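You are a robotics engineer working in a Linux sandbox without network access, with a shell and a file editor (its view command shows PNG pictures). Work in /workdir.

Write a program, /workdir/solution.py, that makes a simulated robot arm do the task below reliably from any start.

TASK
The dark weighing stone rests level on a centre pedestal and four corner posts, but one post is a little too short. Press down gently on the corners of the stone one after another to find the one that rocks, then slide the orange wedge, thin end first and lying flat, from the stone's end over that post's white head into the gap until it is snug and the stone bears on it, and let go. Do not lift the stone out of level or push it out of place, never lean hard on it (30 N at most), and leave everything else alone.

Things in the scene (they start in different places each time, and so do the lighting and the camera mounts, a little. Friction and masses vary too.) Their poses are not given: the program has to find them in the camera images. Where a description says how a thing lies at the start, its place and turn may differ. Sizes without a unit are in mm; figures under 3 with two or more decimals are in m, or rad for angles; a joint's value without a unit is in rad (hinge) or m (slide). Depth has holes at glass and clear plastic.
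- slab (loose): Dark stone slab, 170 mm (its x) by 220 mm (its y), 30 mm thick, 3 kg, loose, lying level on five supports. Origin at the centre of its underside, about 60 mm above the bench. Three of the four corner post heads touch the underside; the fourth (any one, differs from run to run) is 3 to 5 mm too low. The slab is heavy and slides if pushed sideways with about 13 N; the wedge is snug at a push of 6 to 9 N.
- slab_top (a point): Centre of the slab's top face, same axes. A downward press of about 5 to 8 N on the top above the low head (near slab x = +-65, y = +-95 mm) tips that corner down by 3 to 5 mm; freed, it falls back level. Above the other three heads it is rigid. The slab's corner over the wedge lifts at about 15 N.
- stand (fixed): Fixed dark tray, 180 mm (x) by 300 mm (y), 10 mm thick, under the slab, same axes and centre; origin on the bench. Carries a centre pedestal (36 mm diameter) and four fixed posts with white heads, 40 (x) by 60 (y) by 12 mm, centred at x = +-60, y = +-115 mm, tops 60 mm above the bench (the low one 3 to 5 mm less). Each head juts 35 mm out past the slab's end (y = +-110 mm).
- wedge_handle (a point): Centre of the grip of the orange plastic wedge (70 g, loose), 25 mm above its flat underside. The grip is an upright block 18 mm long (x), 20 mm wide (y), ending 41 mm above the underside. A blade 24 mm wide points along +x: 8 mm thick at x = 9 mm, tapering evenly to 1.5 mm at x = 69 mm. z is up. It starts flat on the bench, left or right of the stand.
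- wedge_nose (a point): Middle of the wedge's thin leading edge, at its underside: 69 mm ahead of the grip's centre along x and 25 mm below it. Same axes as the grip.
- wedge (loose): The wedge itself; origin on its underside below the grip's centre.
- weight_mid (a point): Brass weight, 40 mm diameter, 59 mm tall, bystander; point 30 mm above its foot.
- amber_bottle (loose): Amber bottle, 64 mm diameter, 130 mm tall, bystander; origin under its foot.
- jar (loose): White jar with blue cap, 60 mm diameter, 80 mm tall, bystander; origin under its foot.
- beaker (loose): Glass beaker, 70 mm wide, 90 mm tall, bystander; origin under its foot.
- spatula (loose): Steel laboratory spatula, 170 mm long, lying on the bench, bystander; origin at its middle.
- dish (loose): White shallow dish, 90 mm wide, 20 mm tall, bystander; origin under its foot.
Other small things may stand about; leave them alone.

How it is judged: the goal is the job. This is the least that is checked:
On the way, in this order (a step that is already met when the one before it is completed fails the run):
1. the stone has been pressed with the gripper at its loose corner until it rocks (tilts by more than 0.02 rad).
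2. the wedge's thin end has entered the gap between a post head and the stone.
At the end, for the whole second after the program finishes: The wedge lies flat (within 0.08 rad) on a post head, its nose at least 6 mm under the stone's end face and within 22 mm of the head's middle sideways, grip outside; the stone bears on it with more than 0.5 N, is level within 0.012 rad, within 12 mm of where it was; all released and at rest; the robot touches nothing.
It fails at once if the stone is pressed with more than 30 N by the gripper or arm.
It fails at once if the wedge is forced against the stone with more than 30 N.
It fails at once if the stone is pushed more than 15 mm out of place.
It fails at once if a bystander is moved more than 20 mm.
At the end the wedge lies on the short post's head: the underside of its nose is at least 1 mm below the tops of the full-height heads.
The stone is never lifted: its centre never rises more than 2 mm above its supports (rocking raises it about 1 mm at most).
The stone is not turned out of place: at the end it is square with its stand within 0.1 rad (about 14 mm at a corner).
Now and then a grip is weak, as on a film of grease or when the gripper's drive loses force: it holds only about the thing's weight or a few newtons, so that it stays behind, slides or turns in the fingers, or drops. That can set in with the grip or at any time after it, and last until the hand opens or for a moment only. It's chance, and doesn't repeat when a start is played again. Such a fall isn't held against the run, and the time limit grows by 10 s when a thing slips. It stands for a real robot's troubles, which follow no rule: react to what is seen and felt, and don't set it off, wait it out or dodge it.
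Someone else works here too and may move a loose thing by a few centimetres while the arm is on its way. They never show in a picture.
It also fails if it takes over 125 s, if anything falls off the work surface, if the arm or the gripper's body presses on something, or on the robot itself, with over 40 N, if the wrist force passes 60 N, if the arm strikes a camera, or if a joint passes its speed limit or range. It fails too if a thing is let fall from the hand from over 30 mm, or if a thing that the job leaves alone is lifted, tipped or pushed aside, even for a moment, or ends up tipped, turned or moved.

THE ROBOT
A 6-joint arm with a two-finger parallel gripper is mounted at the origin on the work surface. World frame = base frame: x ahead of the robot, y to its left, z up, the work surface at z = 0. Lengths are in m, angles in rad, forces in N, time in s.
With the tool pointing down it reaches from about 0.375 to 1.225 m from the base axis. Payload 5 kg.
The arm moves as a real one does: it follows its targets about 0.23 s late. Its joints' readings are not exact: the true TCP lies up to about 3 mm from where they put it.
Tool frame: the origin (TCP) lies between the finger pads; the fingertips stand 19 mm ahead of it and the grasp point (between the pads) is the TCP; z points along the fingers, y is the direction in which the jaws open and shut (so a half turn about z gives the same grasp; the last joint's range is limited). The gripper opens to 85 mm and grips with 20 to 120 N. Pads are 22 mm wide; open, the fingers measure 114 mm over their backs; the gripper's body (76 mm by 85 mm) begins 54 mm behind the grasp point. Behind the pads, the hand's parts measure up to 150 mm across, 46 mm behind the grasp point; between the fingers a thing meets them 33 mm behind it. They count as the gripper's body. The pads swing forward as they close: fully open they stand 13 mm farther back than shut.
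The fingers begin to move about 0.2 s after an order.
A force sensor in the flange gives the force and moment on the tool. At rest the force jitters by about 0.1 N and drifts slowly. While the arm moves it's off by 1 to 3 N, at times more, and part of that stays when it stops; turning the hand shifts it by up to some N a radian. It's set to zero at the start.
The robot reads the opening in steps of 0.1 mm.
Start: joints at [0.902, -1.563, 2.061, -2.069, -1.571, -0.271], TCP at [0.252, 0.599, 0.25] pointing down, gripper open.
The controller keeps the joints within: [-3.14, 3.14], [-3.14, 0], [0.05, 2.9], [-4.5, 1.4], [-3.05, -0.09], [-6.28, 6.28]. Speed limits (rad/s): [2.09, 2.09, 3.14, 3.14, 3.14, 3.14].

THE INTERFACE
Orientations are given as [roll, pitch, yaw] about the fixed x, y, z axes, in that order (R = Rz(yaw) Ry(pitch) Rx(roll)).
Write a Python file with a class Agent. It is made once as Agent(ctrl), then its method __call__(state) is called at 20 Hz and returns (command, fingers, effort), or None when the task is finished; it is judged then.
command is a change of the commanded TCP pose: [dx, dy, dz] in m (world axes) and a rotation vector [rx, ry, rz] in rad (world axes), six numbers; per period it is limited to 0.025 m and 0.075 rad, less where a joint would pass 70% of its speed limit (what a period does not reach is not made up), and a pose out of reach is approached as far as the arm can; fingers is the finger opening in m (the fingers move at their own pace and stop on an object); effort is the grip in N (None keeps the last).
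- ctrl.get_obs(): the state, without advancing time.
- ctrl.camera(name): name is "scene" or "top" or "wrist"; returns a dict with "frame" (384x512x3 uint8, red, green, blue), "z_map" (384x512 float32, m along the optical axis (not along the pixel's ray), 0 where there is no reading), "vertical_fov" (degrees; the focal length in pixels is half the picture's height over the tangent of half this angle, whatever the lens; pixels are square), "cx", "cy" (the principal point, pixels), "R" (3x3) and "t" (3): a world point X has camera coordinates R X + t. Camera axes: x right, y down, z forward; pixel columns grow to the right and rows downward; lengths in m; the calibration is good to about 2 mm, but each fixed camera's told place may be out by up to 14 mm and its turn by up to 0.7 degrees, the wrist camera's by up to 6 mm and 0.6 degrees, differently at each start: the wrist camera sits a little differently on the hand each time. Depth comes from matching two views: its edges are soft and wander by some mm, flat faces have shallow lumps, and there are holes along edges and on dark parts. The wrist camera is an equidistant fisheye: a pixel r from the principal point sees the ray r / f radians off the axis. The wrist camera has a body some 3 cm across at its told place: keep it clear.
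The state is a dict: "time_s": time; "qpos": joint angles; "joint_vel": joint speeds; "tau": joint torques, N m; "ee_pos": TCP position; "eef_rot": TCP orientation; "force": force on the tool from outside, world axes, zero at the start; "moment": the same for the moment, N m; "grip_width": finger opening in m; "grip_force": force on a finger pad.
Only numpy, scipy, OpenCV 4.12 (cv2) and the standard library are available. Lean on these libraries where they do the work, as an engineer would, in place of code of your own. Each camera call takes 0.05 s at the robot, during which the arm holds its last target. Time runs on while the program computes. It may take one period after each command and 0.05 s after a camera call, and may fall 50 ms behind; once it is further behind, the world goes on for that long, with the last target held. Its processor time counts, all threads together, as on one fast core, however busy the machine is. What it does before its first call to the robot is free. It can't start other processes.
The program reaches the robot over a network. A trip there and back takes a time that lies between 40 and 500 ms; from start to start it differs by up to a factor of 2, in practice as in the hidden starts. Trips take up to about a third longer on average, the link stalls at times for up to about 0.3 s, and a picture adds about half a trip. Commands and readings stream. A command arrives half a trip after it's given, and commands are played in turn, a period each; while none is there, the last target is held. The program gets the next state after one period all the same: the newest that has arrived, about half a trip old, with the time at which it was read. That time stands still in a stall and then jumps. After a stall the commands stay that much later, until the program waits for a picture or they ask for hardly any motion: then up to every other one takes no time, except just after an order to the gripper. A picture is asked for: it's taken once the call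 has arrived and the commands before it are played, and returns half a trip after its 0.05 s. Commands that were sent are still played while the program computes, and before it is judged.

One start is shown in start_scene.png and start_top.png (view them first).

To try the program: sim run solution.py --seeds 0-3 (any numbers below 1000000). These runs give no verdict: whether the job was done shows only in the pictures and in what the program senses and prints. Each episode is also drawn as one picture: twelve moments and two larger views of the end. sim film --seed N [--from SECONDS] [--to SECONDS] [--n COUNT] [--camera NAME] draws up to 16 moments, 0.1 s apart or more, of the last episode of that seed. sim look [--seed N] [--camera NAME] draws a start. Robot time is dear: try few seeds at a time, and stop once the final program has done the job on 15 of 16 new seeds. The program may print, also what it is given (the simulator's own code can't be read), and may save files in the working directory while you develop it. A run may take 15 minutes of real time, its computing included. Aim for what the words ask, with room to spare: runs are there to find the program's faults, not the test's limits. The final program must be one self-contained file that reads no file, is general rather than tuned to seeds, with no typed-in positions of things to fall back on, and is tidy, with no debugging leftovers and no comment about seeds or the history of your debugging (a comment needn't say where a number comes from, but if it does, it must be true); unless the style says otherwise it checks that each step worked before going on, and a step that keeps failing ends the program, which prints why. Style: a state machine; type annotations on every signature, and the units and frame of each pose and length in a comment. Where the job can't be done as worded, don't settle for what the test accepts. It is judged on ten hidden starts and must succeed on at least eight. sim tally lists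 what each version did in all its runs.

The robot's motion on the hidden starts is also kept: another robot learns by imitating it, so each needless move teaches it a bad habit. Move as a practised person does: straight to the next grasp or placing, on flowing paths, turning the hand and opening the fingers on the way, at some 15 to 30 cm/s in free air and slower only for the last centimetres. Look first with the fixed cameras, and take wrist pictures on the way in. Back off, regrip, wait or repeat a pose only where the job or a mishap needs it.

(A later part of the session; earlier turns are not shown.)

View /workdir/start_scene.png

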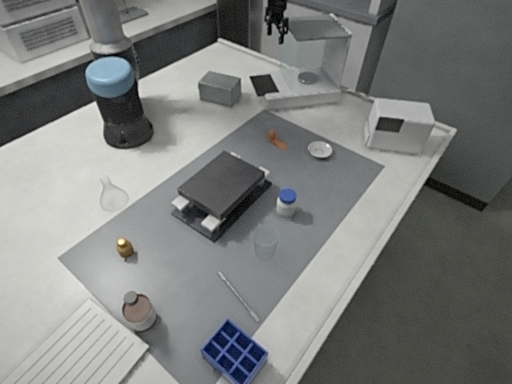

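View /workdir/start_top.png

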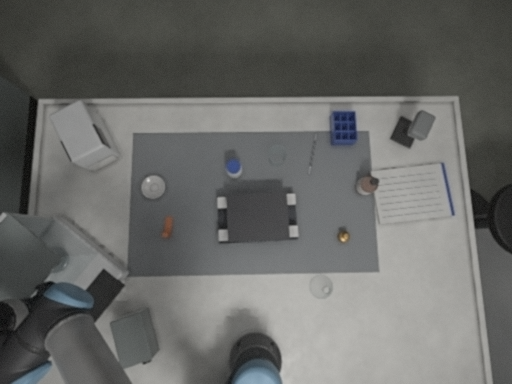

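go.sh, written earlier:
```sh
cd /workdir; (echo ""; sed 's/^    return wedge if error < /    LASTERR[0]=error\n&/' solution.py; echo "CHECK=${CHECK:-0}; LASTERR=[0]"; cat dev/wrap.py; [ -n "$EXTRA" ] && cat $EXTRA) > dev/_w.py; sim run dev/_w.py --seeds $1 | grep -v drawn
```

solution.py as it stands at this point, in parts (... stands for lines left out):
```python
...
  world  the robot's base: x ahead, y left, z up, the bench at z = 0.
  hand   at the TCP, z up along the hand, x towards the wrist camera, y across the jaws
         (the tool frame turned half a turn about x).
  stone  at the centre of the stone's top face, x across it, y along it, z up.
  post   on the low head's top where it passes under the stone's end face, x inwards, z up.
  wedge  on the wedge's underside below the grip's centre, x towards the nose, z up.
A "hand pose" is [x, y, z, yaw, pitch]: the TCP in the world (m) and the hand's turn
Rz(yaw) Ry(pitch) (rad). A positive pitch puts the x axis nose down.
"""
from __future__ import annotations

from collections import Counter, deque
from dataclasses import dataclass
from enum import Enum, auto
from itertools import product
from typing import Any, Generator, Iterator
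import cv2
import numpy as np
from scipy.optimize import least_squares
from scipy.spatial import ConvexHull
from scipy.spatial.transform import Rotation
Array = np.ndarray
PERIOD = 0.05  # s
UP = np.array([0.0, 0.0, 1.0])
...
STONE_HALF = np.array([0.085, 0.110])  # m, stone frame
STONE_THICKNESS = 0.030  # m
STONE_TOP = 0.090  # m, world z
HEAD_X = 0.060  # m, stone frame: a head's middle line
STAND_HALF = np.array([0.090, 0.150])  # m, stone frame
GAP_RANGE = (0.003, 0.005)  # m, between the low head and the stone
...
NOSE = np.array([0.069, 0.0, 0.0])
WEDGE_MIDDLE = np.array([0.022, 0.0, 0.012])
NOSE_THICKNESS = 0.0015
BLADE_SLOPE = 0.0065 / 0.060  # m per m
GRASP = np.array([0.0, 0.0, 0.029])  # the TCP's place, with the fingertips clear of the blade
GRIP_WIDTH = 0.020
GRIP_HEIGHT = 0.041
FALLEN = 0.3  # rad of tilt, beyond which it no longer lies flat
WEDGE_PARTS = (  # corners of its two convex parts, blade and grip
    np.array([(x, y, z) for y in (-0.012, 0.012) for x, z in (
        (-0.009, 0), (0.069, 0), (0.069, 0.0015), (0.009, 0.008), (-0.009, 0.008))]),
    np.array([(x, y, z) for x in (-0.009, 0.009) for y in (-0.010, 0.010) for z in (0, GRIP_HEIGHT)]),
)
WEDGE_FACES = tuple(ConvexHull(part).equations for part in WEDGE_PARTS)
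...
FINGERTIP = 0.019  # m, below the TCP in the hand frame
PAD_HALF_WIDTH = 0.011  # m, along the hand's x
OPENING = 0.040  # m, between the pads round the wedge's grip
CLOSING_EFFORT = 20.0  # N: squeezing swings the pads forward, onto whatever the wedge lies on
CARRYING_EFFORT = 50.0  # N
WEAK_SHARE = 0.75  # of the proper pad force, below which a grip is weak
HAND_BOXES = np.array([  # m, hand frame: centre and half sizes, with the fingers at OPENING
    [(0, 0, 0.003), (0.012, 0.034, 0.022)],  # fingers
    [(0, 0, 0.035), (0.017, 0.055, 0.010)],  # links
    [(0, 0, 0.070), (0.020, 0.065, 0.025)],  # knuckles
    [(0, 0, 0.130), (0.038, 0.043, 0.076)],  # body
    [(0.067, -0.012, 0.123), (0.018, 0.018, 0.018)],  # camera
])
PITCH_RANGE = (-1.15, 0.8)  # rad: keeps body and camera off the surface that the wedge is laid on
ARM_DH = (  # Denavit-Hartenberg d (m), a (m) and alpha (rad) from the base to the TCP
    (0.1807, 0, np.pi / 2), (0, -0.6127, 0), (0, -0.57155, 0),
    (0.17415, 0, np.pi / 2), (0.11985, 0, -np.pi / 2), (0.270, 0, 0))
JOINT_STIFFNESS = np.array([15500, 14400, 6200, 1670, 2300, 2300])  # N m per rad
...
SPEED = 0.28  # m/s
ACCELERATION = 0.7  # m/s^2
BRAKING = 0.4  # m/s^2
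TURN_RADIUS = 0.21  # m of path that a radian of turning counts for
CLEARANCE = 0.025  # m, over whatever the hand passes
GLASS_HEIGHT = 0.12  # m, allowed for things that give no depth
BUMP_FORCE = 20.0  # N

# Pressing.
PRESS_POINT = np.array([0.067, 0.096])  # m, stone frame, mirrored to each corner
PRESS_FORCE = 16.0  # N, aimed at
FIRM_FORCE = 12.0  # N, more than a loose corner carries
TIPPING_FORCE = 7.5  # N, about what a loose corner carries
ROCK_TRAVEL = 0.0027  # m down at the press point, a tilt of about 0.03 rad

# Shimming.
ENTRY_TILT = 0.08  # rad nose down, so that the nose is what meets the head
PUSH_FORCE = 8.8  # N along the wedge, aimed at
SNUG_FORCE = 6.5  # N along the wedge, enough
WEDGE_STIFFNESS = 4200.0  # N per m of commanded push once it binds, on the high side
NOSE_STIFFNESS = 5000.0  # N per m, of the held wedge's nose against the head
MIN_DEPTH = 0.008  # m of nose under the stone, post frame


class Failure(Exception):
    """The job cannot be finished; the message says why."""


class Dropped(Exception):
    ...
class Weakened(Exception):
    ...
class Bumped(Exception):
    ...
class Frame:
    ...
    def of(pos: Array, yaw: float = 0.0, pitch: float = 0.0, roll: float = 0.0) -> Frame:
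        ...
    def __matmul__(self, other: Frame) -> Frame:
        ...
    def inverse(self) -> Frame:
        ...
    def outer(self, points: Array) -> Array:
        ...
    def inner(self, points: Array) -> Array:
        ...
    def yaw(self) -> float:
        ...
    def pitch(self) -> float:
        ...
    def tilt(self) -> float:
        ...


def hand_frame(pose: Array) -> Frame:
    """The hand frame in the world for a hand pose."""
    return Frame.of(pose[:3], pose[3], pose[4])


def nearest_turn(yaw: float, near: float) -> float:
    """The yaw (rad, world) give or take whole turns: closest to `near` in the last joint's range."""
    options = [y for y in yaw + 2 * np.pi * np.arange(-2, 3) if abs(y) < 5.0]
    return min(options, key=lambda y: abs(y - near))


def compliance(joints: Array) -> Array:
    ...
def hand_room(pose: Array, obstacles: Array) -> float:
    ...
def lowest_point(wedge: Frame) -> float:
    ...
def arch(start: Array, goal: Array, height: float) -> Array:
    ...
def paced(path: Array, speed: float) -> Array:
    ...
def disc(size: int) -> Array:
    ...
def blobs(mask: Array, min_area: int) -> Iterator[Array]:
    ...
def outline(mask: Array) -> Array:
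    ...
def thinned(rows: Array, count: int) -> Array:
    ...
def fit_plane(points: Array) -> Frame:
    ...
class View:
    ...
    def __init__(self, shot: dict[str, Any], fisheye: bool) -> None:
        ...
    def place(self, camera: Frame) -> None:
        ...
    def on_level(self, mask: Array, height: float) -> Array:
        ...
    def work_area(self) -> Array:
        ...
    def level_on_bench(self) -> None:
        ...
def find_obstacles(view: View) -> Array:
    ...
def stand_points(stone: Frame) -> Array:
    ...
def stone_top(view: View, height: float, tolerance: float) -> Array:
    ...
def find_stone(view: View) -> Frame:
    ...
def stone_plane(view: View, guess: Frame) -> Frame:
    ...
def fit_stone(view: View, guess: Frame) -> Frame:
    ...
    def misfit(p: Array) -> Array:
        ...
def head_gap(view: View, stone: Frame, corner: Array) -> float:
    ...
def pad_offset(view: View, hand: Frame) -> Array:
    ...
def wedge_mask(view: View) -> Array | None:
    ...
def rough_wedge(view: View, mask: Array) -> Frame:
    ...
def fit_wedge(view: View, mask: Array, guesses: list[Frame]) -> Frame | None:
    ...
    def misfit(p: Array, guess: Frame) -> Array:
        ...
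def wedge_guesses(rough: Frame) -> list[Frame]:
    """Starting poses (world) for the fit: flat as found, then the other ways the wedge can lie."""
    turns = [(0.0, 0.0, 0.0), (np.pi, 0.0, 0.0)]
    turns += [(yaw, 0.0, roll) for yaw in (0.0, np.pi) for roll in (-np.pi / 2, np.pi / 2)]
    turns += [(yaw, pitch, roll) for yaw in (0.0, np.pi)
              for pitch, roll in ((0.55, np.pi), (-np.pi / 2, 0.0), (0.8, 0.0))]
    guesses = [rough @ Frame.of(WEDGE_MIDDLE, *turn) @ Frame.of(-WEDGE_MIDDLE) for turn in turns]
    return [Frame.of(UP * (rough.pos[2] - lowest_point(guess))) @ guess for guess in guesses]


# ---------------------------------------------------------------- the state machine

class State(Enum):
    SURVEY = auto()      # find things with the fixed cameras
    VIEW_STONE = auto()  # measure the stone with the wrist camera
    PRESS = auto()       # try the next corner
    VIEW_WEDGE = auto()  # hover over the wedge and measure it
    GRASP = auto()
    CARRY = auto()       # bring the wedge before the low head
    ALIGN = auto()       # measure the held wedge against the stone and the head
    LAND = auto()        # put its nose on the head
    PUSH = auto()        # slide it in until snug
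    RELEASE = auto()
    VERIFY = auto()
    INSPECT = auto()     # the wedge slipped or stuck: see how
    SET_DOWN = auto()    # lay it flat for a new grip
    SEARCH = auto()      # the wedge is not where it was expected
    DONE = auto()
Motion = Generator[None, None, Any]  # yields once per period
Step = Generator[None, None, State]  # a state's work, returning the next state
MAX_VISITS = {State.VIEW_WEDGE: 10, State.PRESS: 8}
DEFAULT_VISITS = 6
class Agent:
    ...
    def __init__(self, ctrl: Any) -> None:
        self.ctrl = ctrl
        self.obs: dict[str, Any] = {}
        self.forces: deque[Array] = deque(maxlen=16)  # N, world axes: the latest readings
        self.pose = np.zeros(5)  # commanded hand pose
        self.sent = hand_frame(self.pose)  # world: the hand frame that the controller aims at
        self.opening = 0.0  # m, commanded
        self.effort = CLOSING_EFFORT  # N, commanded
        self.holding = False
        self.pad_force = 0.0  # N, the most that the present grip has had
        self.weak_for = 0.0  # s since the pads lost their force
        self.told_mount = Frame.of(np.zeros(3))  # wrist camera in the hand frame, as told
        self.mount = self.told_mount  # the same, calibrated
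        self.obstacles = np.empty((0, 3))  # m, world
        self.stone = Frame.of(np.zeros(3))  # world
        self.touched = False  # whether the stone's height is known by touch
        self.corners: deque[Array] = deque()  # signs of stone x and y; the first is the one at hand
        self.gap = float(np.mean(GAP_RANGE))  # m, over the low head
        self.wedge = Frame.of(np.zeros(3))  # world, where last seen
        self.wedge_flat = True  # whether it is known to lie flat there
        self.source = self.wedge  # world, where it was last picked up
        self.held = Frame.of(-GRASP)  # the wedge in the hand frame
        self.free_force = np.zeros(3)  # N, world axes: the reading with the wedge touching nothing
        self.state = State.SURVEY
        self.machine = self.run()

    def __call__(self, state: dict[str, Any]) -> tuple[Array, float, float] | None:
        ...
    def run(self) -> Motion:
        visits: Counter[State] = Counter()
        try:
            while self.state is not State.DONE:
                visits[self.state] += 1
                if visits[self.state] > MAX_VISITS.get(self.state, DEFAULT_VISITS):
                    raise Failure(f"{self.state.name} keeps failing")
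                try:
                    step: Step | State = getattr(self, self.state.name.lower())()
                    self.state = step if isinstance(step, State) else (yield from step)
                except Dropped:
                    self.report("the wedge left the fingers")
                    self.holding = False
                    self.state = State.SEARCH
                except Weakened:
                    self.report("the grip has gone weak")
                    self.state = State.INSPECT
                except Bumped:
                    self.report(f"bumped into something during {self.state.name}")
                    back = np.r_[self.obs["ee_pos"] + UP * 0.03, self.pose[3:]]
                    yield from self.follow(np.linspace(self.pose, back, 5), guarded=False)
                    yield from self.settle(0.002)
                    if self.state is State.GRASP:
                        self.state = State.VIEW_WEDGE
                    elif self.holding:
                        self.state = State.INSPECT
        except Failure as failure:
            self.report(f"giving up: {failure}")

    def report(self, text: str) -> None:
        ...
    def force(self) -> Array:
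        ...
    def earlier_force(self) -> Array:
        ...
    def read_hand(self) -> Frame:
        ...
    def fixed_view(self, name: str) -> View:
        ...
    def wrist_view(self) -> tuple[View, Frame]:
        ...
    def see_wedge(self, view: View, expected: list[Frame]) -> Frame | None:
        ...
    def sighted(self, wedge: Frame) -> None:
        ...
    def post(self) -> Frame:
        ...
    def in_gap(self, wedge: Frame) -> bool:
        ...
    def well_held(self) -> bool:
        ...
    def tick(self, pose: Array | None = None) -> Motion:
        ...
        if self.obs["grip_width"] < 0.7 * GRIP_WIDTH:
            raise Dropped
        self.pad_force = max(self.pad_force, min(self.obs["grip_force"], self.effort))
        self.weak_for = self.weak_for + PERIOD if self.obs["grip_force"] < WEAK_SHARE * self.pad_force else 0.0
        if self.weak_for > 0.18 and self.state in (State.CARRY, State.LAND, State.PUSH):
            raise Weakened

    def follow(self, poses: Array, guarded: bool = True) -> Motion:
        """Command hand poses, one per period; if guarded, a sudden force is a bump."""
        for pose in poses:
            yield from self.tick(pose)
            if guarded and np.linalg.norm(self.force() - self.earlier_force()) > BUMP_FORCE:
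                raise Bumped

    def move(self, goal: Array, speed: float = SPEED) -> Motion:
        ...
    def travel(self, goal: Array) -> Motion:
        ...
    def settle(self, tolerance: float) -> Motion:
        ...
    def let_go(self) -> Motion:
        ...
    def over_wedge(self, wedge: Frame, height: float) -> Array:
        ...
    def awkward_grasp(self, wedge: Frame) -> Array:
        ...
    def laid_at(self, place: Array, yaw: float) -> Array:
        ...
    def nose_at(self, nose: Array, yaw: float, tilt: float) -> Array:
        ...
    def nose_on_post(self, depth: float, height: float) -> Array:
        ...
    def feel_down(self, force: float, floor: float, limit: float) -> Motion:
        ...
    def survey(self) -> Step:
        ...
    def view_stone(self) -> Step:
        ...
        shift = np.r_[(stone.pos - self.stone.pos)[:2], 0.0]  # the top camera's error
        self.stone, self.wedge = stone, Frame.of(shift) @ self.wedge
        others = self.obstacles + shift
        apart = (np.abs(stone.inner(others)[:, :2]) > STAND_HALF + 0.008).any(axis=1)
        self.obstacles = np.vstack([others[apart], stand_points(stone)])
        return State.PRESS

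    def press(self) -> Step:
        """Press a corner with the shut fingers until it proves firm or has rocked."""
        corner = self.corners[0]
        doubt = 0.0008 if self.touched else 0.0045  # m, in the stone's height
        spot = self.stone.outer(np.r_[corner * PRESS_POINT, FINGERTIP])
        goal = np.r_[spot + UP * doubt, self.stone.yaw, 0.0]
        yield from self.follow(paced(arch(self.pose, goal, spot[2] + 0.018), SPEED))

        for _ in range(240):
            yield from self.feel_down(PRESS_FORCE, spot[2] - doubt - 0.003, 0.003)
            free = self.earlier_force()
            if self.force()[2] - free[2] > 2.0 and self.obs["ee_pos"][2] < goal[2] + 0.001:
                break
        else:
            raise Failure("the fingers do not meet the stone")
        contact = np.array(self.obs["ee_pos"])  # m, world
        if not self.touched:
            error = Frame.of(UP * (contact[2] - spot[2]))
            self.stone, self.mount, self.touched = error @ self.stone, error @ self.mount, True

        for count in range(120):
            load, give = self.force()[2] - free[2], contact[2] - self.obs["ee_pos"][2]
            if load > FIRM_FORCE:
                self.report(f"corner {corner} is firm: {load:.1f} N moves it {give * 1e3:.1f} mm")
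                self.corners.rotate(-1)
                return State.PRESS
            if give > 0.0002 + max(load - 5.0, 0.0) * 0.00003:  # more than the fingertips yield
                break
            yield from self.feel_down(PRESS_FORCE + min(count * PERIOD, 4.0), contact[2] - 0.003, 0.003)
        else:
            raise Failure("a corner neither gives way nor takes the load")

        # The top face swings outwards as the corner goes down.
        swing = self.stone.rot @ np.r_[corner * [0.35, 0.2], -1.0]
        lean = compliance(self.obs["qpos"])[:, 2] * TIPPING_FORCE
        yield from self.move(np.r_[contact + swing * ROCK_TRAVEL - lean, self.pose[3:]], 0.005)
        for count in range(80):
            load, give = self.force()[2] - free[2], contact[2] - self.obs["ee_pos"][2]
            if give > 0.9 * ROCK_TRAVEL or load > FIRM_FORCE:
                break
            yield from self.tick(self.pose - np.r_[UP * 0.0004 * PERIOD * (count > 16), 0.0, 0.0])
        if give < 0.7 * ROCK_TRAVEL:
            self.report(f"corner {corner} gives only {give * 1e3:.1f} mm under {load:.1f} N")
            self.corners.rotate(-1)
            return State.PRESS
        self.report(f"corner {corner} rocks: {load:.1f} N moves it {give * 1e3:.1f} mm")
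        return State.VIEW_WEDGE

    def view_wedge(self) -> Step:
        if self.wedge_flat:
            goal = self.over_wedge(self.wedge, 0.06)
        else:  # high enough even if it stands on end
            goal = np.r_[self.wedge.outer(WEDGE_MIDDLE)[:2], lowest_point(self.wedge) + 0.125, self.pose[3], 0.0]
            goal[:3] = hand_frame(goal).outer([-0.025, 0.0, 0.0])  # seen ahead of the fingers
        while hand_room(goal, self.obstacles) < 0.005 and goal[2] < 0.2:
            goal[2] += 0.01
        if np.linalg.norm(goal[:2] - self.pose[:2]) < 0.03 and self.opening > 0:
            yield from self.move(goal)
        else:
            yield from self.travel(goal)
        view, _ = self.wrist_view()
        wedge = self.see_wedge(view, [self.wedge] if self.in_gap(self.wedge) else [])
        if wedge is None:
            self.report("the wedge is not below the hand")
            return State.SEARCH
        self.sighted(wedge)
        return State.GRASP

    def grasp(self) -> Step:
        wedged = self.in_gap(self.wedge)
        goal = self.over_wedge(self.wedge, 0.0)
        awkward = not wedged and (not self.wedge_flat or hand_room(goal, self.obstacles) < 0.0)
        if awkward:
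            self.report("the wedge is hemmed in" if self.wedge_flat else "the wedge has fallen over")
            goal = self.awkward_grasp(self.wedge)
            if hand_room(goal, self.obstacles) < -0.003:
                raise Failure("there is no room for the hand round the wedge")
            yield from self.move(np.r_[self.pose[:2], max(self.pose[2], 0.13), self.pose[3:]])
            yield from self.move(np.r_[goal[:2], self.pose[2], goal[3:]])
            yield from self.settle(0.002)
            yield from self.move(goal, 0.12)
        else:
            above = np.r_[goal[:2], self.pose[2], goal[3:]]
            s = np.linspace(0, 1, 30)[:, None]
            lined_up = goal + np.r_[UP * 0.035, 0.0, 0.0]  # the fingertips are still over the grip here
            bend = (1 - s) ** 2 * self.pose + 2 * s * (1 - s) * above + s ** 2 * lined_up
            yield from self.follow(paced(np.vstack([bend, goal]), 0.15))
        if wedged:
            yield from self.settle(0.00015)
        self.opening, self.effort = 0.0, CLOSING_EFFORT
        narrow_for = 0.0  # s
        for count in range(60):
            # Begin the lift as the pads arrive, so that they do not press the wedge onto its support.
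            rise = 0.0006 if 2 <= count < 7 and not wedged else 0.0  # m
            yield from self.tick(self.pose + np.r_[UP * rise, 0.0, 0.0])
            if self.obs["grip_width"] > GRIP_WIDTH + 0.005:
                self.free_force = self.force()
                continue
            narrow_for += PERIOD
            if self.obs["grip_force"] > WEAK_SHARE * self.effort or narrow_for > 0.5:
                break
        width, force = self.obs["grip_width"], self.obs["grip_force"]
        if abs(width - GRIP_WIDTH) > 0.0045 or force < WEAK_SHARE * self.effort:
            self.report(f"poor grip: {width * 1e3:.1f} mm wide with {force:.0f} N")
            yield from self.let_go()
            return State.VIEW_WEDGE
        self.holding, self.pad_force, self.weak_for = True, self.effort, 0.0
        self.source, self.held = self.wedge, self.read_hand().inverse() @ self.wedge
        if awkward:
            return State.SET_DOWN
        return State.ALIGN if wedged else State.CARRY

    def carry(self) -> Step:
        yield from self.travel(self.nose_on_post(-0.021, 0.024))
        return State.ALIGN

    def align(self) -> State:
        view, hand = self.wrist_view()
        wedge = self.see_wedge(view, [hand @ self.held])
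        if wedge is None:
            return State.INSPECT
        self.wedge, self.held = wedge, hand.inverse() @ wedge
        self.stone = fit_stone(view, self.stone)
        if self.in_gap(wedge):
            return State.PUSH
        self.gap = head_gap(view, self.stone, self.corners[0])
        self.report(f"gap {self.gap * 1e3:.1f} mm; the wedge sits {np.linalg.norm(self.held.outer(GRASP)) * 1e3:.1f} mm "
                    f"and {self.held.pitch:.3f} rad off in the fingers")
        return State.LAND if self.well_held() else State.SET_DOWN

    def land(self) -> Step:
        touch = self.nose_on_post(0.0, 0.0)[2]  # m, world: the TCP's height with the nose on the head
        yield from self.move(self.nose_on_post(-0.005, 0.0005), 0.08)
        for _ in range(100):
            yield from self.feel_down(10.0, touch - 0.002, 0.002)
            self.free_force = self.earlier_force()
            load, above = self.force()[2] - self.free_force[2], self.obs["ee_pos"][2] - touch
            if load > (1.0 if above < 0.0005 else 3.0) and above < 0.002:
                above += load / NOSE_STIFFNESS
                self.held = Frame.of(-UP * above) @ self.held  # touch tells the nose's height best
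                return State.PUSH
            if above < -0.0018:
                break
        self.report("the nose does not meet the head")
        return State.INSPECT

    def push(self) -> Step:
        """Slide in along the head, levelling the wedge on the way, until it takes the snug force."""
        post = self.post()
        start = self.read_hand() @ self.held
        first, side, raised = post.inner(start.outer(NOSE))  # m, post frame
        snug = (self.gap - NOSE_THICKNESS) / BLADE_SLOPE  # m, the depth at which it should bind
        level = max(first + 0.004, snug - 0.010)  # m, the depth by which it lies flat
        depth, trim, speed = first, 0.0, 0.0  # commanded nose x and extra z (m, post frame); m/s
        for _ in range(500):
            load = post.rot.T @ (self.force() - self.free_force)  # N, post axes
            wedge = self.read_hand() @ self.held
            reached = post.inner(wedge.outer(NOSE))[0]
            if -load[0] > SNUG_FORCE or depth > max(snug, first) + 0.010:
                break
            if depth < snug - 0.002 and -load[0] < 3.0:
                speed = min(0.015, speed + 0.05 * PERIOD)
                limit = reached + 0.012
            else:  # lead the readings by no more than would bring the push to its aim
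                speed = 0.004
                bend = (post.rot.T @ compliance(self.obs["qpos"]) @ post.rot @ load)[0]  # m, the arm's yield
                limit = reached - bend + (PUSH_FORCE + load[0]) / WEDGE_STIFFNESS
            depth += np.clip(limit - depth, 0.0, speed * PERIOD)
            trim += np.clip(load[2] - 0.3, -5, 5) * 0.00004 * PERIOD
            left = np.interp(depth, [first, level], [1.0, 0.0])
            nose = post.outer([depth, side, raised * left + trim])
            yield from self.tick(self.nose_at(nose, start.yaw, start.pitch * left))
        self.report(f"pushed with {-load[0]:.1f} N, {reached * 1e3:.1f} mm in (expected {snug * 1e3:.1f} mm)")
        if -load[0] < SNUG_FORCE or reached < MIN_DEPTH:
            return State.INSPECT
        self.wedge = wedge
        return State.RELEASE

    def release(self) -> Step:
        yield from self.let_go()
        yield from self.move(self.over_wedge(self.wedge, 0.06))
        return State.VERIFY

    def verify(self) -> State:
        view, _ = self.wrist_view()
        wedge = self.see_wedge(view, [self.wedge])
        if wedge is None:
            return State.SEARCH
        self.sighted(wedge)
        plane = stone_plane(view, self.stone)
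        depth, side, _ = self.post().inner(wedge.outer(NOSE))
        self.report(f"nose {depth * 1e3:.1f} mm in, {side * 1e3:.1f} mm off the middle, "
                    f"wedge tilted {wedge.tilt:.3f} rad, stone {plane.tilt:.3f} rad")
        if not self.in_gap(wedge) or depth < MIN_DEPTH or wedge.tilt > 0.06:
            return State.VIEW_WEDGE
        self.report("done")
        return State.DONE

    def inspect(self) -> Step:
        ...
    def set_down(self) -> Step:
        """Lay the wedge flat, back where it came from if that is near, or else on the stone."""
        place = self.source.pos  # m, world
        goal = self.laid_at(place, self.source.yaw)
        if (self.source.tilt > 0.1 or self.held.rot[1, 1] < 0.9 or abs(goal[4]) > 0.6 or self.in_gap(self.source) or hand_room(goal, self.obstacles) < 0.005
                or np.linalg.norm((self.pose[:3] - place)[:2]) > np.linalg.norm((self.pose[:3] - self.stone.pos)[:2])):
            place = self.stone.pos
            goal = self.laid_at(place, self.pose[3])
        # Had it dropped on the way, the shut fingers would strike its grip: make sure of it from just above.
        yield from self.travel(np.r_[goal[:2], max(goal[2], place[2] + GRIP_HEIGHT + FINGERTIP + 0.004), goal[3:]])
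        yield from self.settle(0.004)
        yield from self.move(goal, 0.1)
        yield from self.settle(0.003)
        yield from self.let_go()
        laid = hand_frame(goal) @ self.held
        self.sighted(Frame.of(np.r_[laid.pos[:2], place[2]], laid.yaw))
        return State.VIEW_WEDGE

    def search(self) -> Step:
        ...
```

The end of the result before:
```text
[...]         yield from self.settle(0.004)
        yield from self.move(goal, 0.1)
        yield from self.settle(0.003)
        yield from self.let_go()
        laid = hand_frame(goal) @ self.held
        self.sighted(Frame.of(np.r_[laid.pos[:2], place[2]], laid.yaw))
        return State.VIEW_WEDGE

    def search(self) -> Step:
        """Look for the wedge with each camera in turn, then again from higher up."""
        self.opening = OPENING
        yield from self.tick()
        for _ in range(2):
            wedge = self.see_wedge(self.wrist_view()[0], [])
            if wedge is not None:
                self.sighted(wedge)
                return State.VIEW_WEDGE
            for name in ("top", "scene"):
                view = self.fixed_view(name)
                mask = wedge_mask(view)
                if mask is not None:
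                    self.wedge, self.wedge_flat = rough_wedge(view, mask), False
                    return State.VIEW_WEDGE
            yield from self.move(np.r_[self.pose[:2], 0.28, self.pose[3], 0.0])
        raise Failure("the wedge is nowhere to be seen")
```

```bash
cd /workdir; python3 - <<'E'
s=open('solution.py').read()
def rep(a,b):
    global s
    assert s.count(a)==1,(s.count(a),a)
    s=s.replace(a,b)
def between(a,b,new):
    global s
    i=s.index(a); j=s.index(b,i) if b else len(s)
    s=s[:i]+new+s[j:]
between("    def press(self)","    def view_wedge",'''    def press(self) -> Step:
        """Press a corner with the shut fingers until it proves firm or begins to give way."""
        corner = self.corners[0]
        doubt = 0.0008 if self.touched else 0.0045  # m, in the stone's height
        spot = self.stone.outer(np.r_[corner * PRESS_POINT, FINGERTIP])  # m, world: the TCP on touching
        above = np.r_[spot + UP * doubt, self.stone.yaw, 0.0]
        yield from self.follow(paced(arch(self.pose, above, spot[2] + HOP), SPEED))
        load, pressed_for = 0.0, 0.0  # N, s
        for _ in range(300):
            yield from self.feel_down(PRESS_FORCE + min(pressed_for, 4.0), spot[2] - doubt - 0.003, 0.003)
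            arriving = self.obs["ee_pos"][2] > above[2] + 0.001
            if arriving or load < 0.5 * TOUCH_FORCE:
                self.free_force = self.earlier_force()
            load = self.force()[2] - self.free_force[2]
            if arriving or load < TOUCH_FORCE:
                self.contact, pressed_for = np.array(self.obs["ee_pos"]), 0.0
                continue
            pressed_for += PERIOD
            give = self.contact[2] - self.obs["ee_pos"][2]  # m
            if load > FIRM_FORCE or give > 0.0001 + load / FINGER_STIFFNESS:
                break
        else:
            raise Failure("the fingers do not meet the stone")
        if not self.touched:
            error = Frame.of(UP * (self.contact[2] - spot[2]))
            self.stone, self.mount, self.touched = error @ self.stone, error @ self.mount, True
        if load <= FIRM_FORCE:
            return State.ROCK
        self.report(f"corner {corner} is firm: {load:.1f} N moves it {give * 1e3:.1f} mm")
        self.corners.rotate(-1)
        return State.PRESS

    def rock(self) -> Step:
        """Follow the yielding corner down until the stone has clearly rocked."""
        corner = self.corners[0]
        swing = self.stone.rot @ np.r_[corner * [0.35, 0.2], -1.0]  # the top swings outwards as it sinks
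        yielding = compliance(self.obs["qpos"])[:, 2] * TIPPING_FORCE  # m, world: the arm's share
        yield from self.move(np.r_[self.contact + swing * ROCK_TRAVEL - yielding, self.pose[3:]], 0.005)
        for count in range(80):
            load, give = self.force()[2] - self.free_force[2], self.contact[2] - self.obs["ee_pos"][2]  # N, m
            if give > 0.9 * ROCK_TRAVEL or load > FIRM_FORCE:
                break
            creep = 0.0004 if count * PERIOD > 0.8 else 0.0  # m/s, once the readings have caught up
            yield from self.tick(raised(self.pose, -creep * PERIOD))
        if give < 0.7 * ROCK_TRAVEL:
            self.report(f"corner {corner} gives only {give * 1e3:.1f} mm under {load:.1f} N")
            self.corners.rotate(-1)
            return State.PRESS
        self.report(f"corner {corner} rocks: {load:.1f} N moves it {give * 1e3:.1f} mm")
        return State.VIEW_WEDGE

''')
rep("PRESS_FORCE = 16.0  # N, aimed at\n","HOP = 0.018  # m, of the fingertips over the stone between corners\nPRESS_FORCE = 16.0  # N, aimed at\nTOUCH_FORCE = 3.2  # N, clear of the sensor's errors\n")
rep("ROCK_TRAVEL =","FINGER_STIFFNESS = 45000.0  # N per m, of the fingertips on a firm corner, on the low side\nROCK_TRAVEL =")
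rep("    VIEW_WEDGE = auto()","    ROCK = auto()        # tip the corner that gives way\n    VIEW_WEDGE = auto()")
rep("    DONE = auto()","    BACK_OFF = auto()    # the hand has bumped into something\n    DONE = auto()")
rep('''        self.gap = float(np.mean''','''        self.contact = np.zeros(3)  # m, world: the TCP as the fingers met that corner
        self.gap = float(np.mean''')
rep("the reading with the wedge touching nothing","the reading just before the present contact")
rep('''def nearest_turn(''','''def raised(pose: Array, height: float) -> Array:
    """A hand pose moved up by a height (m)."""
    return pose + np.r_[UP * height, 0.0, 0.0]


def nearest_turn(''')
rep("goal + np.r_[UP * 0.035, 0.0, 0.0]","raised(goal, 0.035)")
rep("self.pose + np.r_[UP * rise, 0.0, 0.0]","raised(self.pose, rise)")
rep("first, side, raised =","first, side, lift ="); rep("raised * left + trim","lift * left + trim")
between("                    back = np.r_[self.obs","        except Failure","                    self.state = State.BACK_OFF\n")
rep('''    def follow(self, poses: Array, guarded: bool = True) -> Motion:
        """Command hand poses, one per period; if guarded, a sudden force is a bump."""''','''    def follow(self, poses: Array) -> Motion:
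        """Command hand poses, one per period; a sudden, lasting force is a bump."""''')
rep('''            if guarded and np.linalg.norm(self.force() - self.earlier_force()) > BUMP_FORCE:''','''            if np.linalg.norm(np.median(list(self.forces)[-3:], axis=0) - self.earlier_force()) > BUMP_FORCE:''')
s+='''
    def back_off(self) -> Step:
        for pose in np.linspace(self.pose, np.r_[self.obs["ee_pos"] + UP * 0.03, self.pose[3:]], 6)[1:]:
            yield from self.tick(pose)
        yield from self.settle(0.002)
        if self.holding:
            return State.INSPECT
        return State.VIEW_WEDGE if self.opening > 0 else State.PRESS
'''
between("        if (self.source.tilt > 0.1","            place = self.stone.pos",'''        fits = (self.source.tilt < 0.1 and self.held.tilt < 0.6 and self.held.rot[1, 1] > 0.9
                and not self.in_gap(self.source) and hand_room(goal, self.obstacles) > 0.005)
        to_source, to_stone = (np.linalg.norm(p[:2] - self.pose[:2]) for p in (place, self.stone.pos))  # m
        if not fits or to_stone < to_source:
''')
between('''        self.report(f"gap {''',"        return State.LAND",'''        self.report(f"gap {self.gap * 1e3:.1f} mm; the wedge is pitched {self.held.pitch:.3f} rad in the fingers")
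''')
rep('''        if not self.in_gap(wedge) or depth''','''        if plane.tilt > LEVEL:
            raise Failure("the stone is out of level")
        if not self.in_gap(wedge) or depth''')
rep("MIN_DEPTH =","LEVEL = 0.012  # rad, the most that the stone may be tilted\nMIN_DEPTH =")
rep("ENTRY_TILT =","HOVER = 0.06  # m, of the TCP above its grasp for a picture of the wedge\nAPPROACH = (-0.021, 0.024)  # m, post frame: the nose's x and z for the picture before entry\nLANDING = (-0.005, 0.0005)  # m, post frame: the nose's x and z as it begins to feel for the head\nENTRY_TILT =")
rep("nose_on_post(-0.021, 0.024)","nose_on_post(*APPROACH)"); rep("nose_on_post(-0.005, 0.0005)","nose_on_post(*LANDING)")
s=s.replace("over_wedge(self.wedge, 0.06)","over_wedge(self.wedge, HOVER)")
rep('''Rz(yaw) Ry(pitch) (rad). A positive pitch puts the x axis nose down.
''','''Rz(yaw) Ry(pitch) (rad). A positive pitch puts the x axis nose down. Every pose held in an
array is such a hand pose; every other pose is a Frame, in the world unless noted.
''')
open('solution.py','w').write(s)
s=open('dev/wrap.py').read()
s=s.replace("            print(pk)","            print(pk,'min r %.3f'%min(np.hypot(*l[1][:2]) for l in s.log),'q3 %.2f'%max(l[2]['qpos'][2] for l in s.log))")
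open('dev/wrap.py','w').write(s)
E
awk 'length>120{print FILENAME": "FNR}' solution.py; CHECK=1 bash dev/go.sh 13,15,16,24 || true
```

```text
seed 13: ran (39.18 s)
  peaks (forces smoothed over 0.04 s; joint_speed as a share of its limit): {'wrist_N': 19.7, 'joint_speed': 0.43}; upsets: ['wedge was moved 32 mm at 17.7 s']
  printed:
      8.3 s  corner [-1.  1.] is firm: 12.2 N moves it 0.1 mm
     11.3 s  corner [1. 1.] is firm: 12.1 N moves it 0.1 mm
     15.5 s  corner [ 1. -1.] rocks: 6.6 N moves it 2.5 mm [tilt 0.033]
     23.4 s  gap 3.7 mm; the wedge is pitched 0.008 rad in the fingers
     30.0 s  pushed with 6.5 N, 22.8 mm in (expected 20.8 mm) [land err -0.19]
     31.3 s  nose 22.8 mm in, -0.1 mm off the middle, wedge tilted 0.010 rad, stone 0.006 rad [fit 0.58]
     31.3 s  done
    pull-out force 15.9 N squeeze [-0.8 -0.1  2. ]
    1799215501589669972.pkl mount [ 1.6  2.4 -2.7] stone z 91.3
    {'survey': 0, 'view_stone': 3.3, 'press': 13.2, 'rock': 5.9, 'view_wedge': 10.3, 'grasp': 4.9, 'carry': 16.9, 'land': 3.6, 'push': 7.0, 'release': 6.8, 'check': 21.0} min r 0.401 q3 2.61
seed 15: ran (35.17 s)
  peaks (forces smoothed over 0.04 s; joint_speed as a share of its limit): {'wrist_N': 13.54, 'joint_speed': 0.41}
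  printed:
      8.3 s  corner [-1.  1.] is firm: 12.3 N moves it 0.1 mm
     12.2 s  corner [1. 1.] rocks: 6.8 N moves it 2.6 mm [tilt 0.033]
     20.0 s  gap 3.4 mm; the wedge is pitched -0.002 rad in the fingers
     26.1 s  pushed with 6.9 N, 20.9 mm in (expected 17.5 mm) [land err 0.04]
     27.3 s  nose 20.7 mm in, -2.9 mm off the middle, wedge tilted 0.019 rad, stone 0.005 rad [fit 0.65]
     27.3 s  done
    pull-out force 1.6 N squeeze [ 2.7 -1.4 -0.8]
    1799215502648390579.pkl mount [-1.4 -5.  -3.2] stone z 91.1
    {'survey': 0, 'view_stone': 3.3, 'press': 15.6, 'rock': 5.9, 'view_wedge': 10.3, 'grasp': 4.3, 'carry': 5.6, 'land': 2.7, 'push': 7.0, 'release': 8.1, 'check': 4.3} min r 0.429 q3 2.51
seed 16: ran (37.49 s, 0.37 s of it while the program computed)
  peaks (forces smoothed over 0.04 s; joint_speed as a share of its limit): {'wrist_N': 17.73, 'joint_speed': 0.36}; upsets: ['wedge was moved 20 mm at 13.7 s']
  printed:
     10.6 s  corner [-1. -1.] rocks: 6.2 N moves it 2.5 mm [tilt 0.030]
     20.4 s  gap 3.2 mm; the wedge is pitched 0.007 rad in the fingers
     27.4 s  pushed with 6.8 N, 17.6 mm in (expected 15.9 mm) [land err 0.16]
     28.8 s  nose 17.5 mm in, 0.4 mm off the middle, wedge tilted 0.022 rad, stone 0.005 rad [fit 0.77]
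     28.8 s  done
    pull-out force 12.6 N squeeze [-1.8  1.3  3.7]
    1799215500574838943.pkl mount [ 3.2 -1.3 -3.6] stone z 90.9
    {'survey': 0, 'view_stone': 6.4, 'press': 4.8, 'rock': 4.8, 'view_wedge': 11.3, 'grasp': 2.0, 'carry': 15.2, 'land': 1.7, 'push': 7.4, 'release': 8.0, 'check': 19.1} min r 0.369 q3 2.61
seed 24: ran (68.11 s, 0.57 s of it while the program computed)
  peaks (forces smoothed over 0.04 s; joint_speed as a share of its limit): {'wrist_N': 13.86, 'joint_speed': 0.43}; upsets: ['wedge was moved 35 mm at 12.0 s']
  printed:
      8.2 s  corner [-1.  1.] is firm: 12.3 N moves it 0.1 mm
     10.8 s  corner [1. 1.] is firm: 12.2 N moves it 0.1 mm
     14.5 s  corner [ 1. -1.] rocks: 7.0 N moves it 2.5 mm [tilt 0.031]
     17.7 s  the wedge is hemmed in
     26.3 s  the wedge is hemmed in
     34.2 s  the wedge is hemmed in
     42.1 s  the wedge is hemmed in
     50.4 s  the wedge is hemmed in
     58.5 s  the wedge is hemmed in
     66.4 s  giving up: GRASP keeps failing
    1799215519526755833.pkl mount [-4.  -3.7  0.9] stone z 91.8
    {'survey': 0, 'view_stone': 5.1, 'press': 14.6, 'rock': 5.5, 'view_wedge': 9.9, 'grasp': 3.7, 'set_down': 16.4} min r 0.467 q3 2.43
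4 run
```

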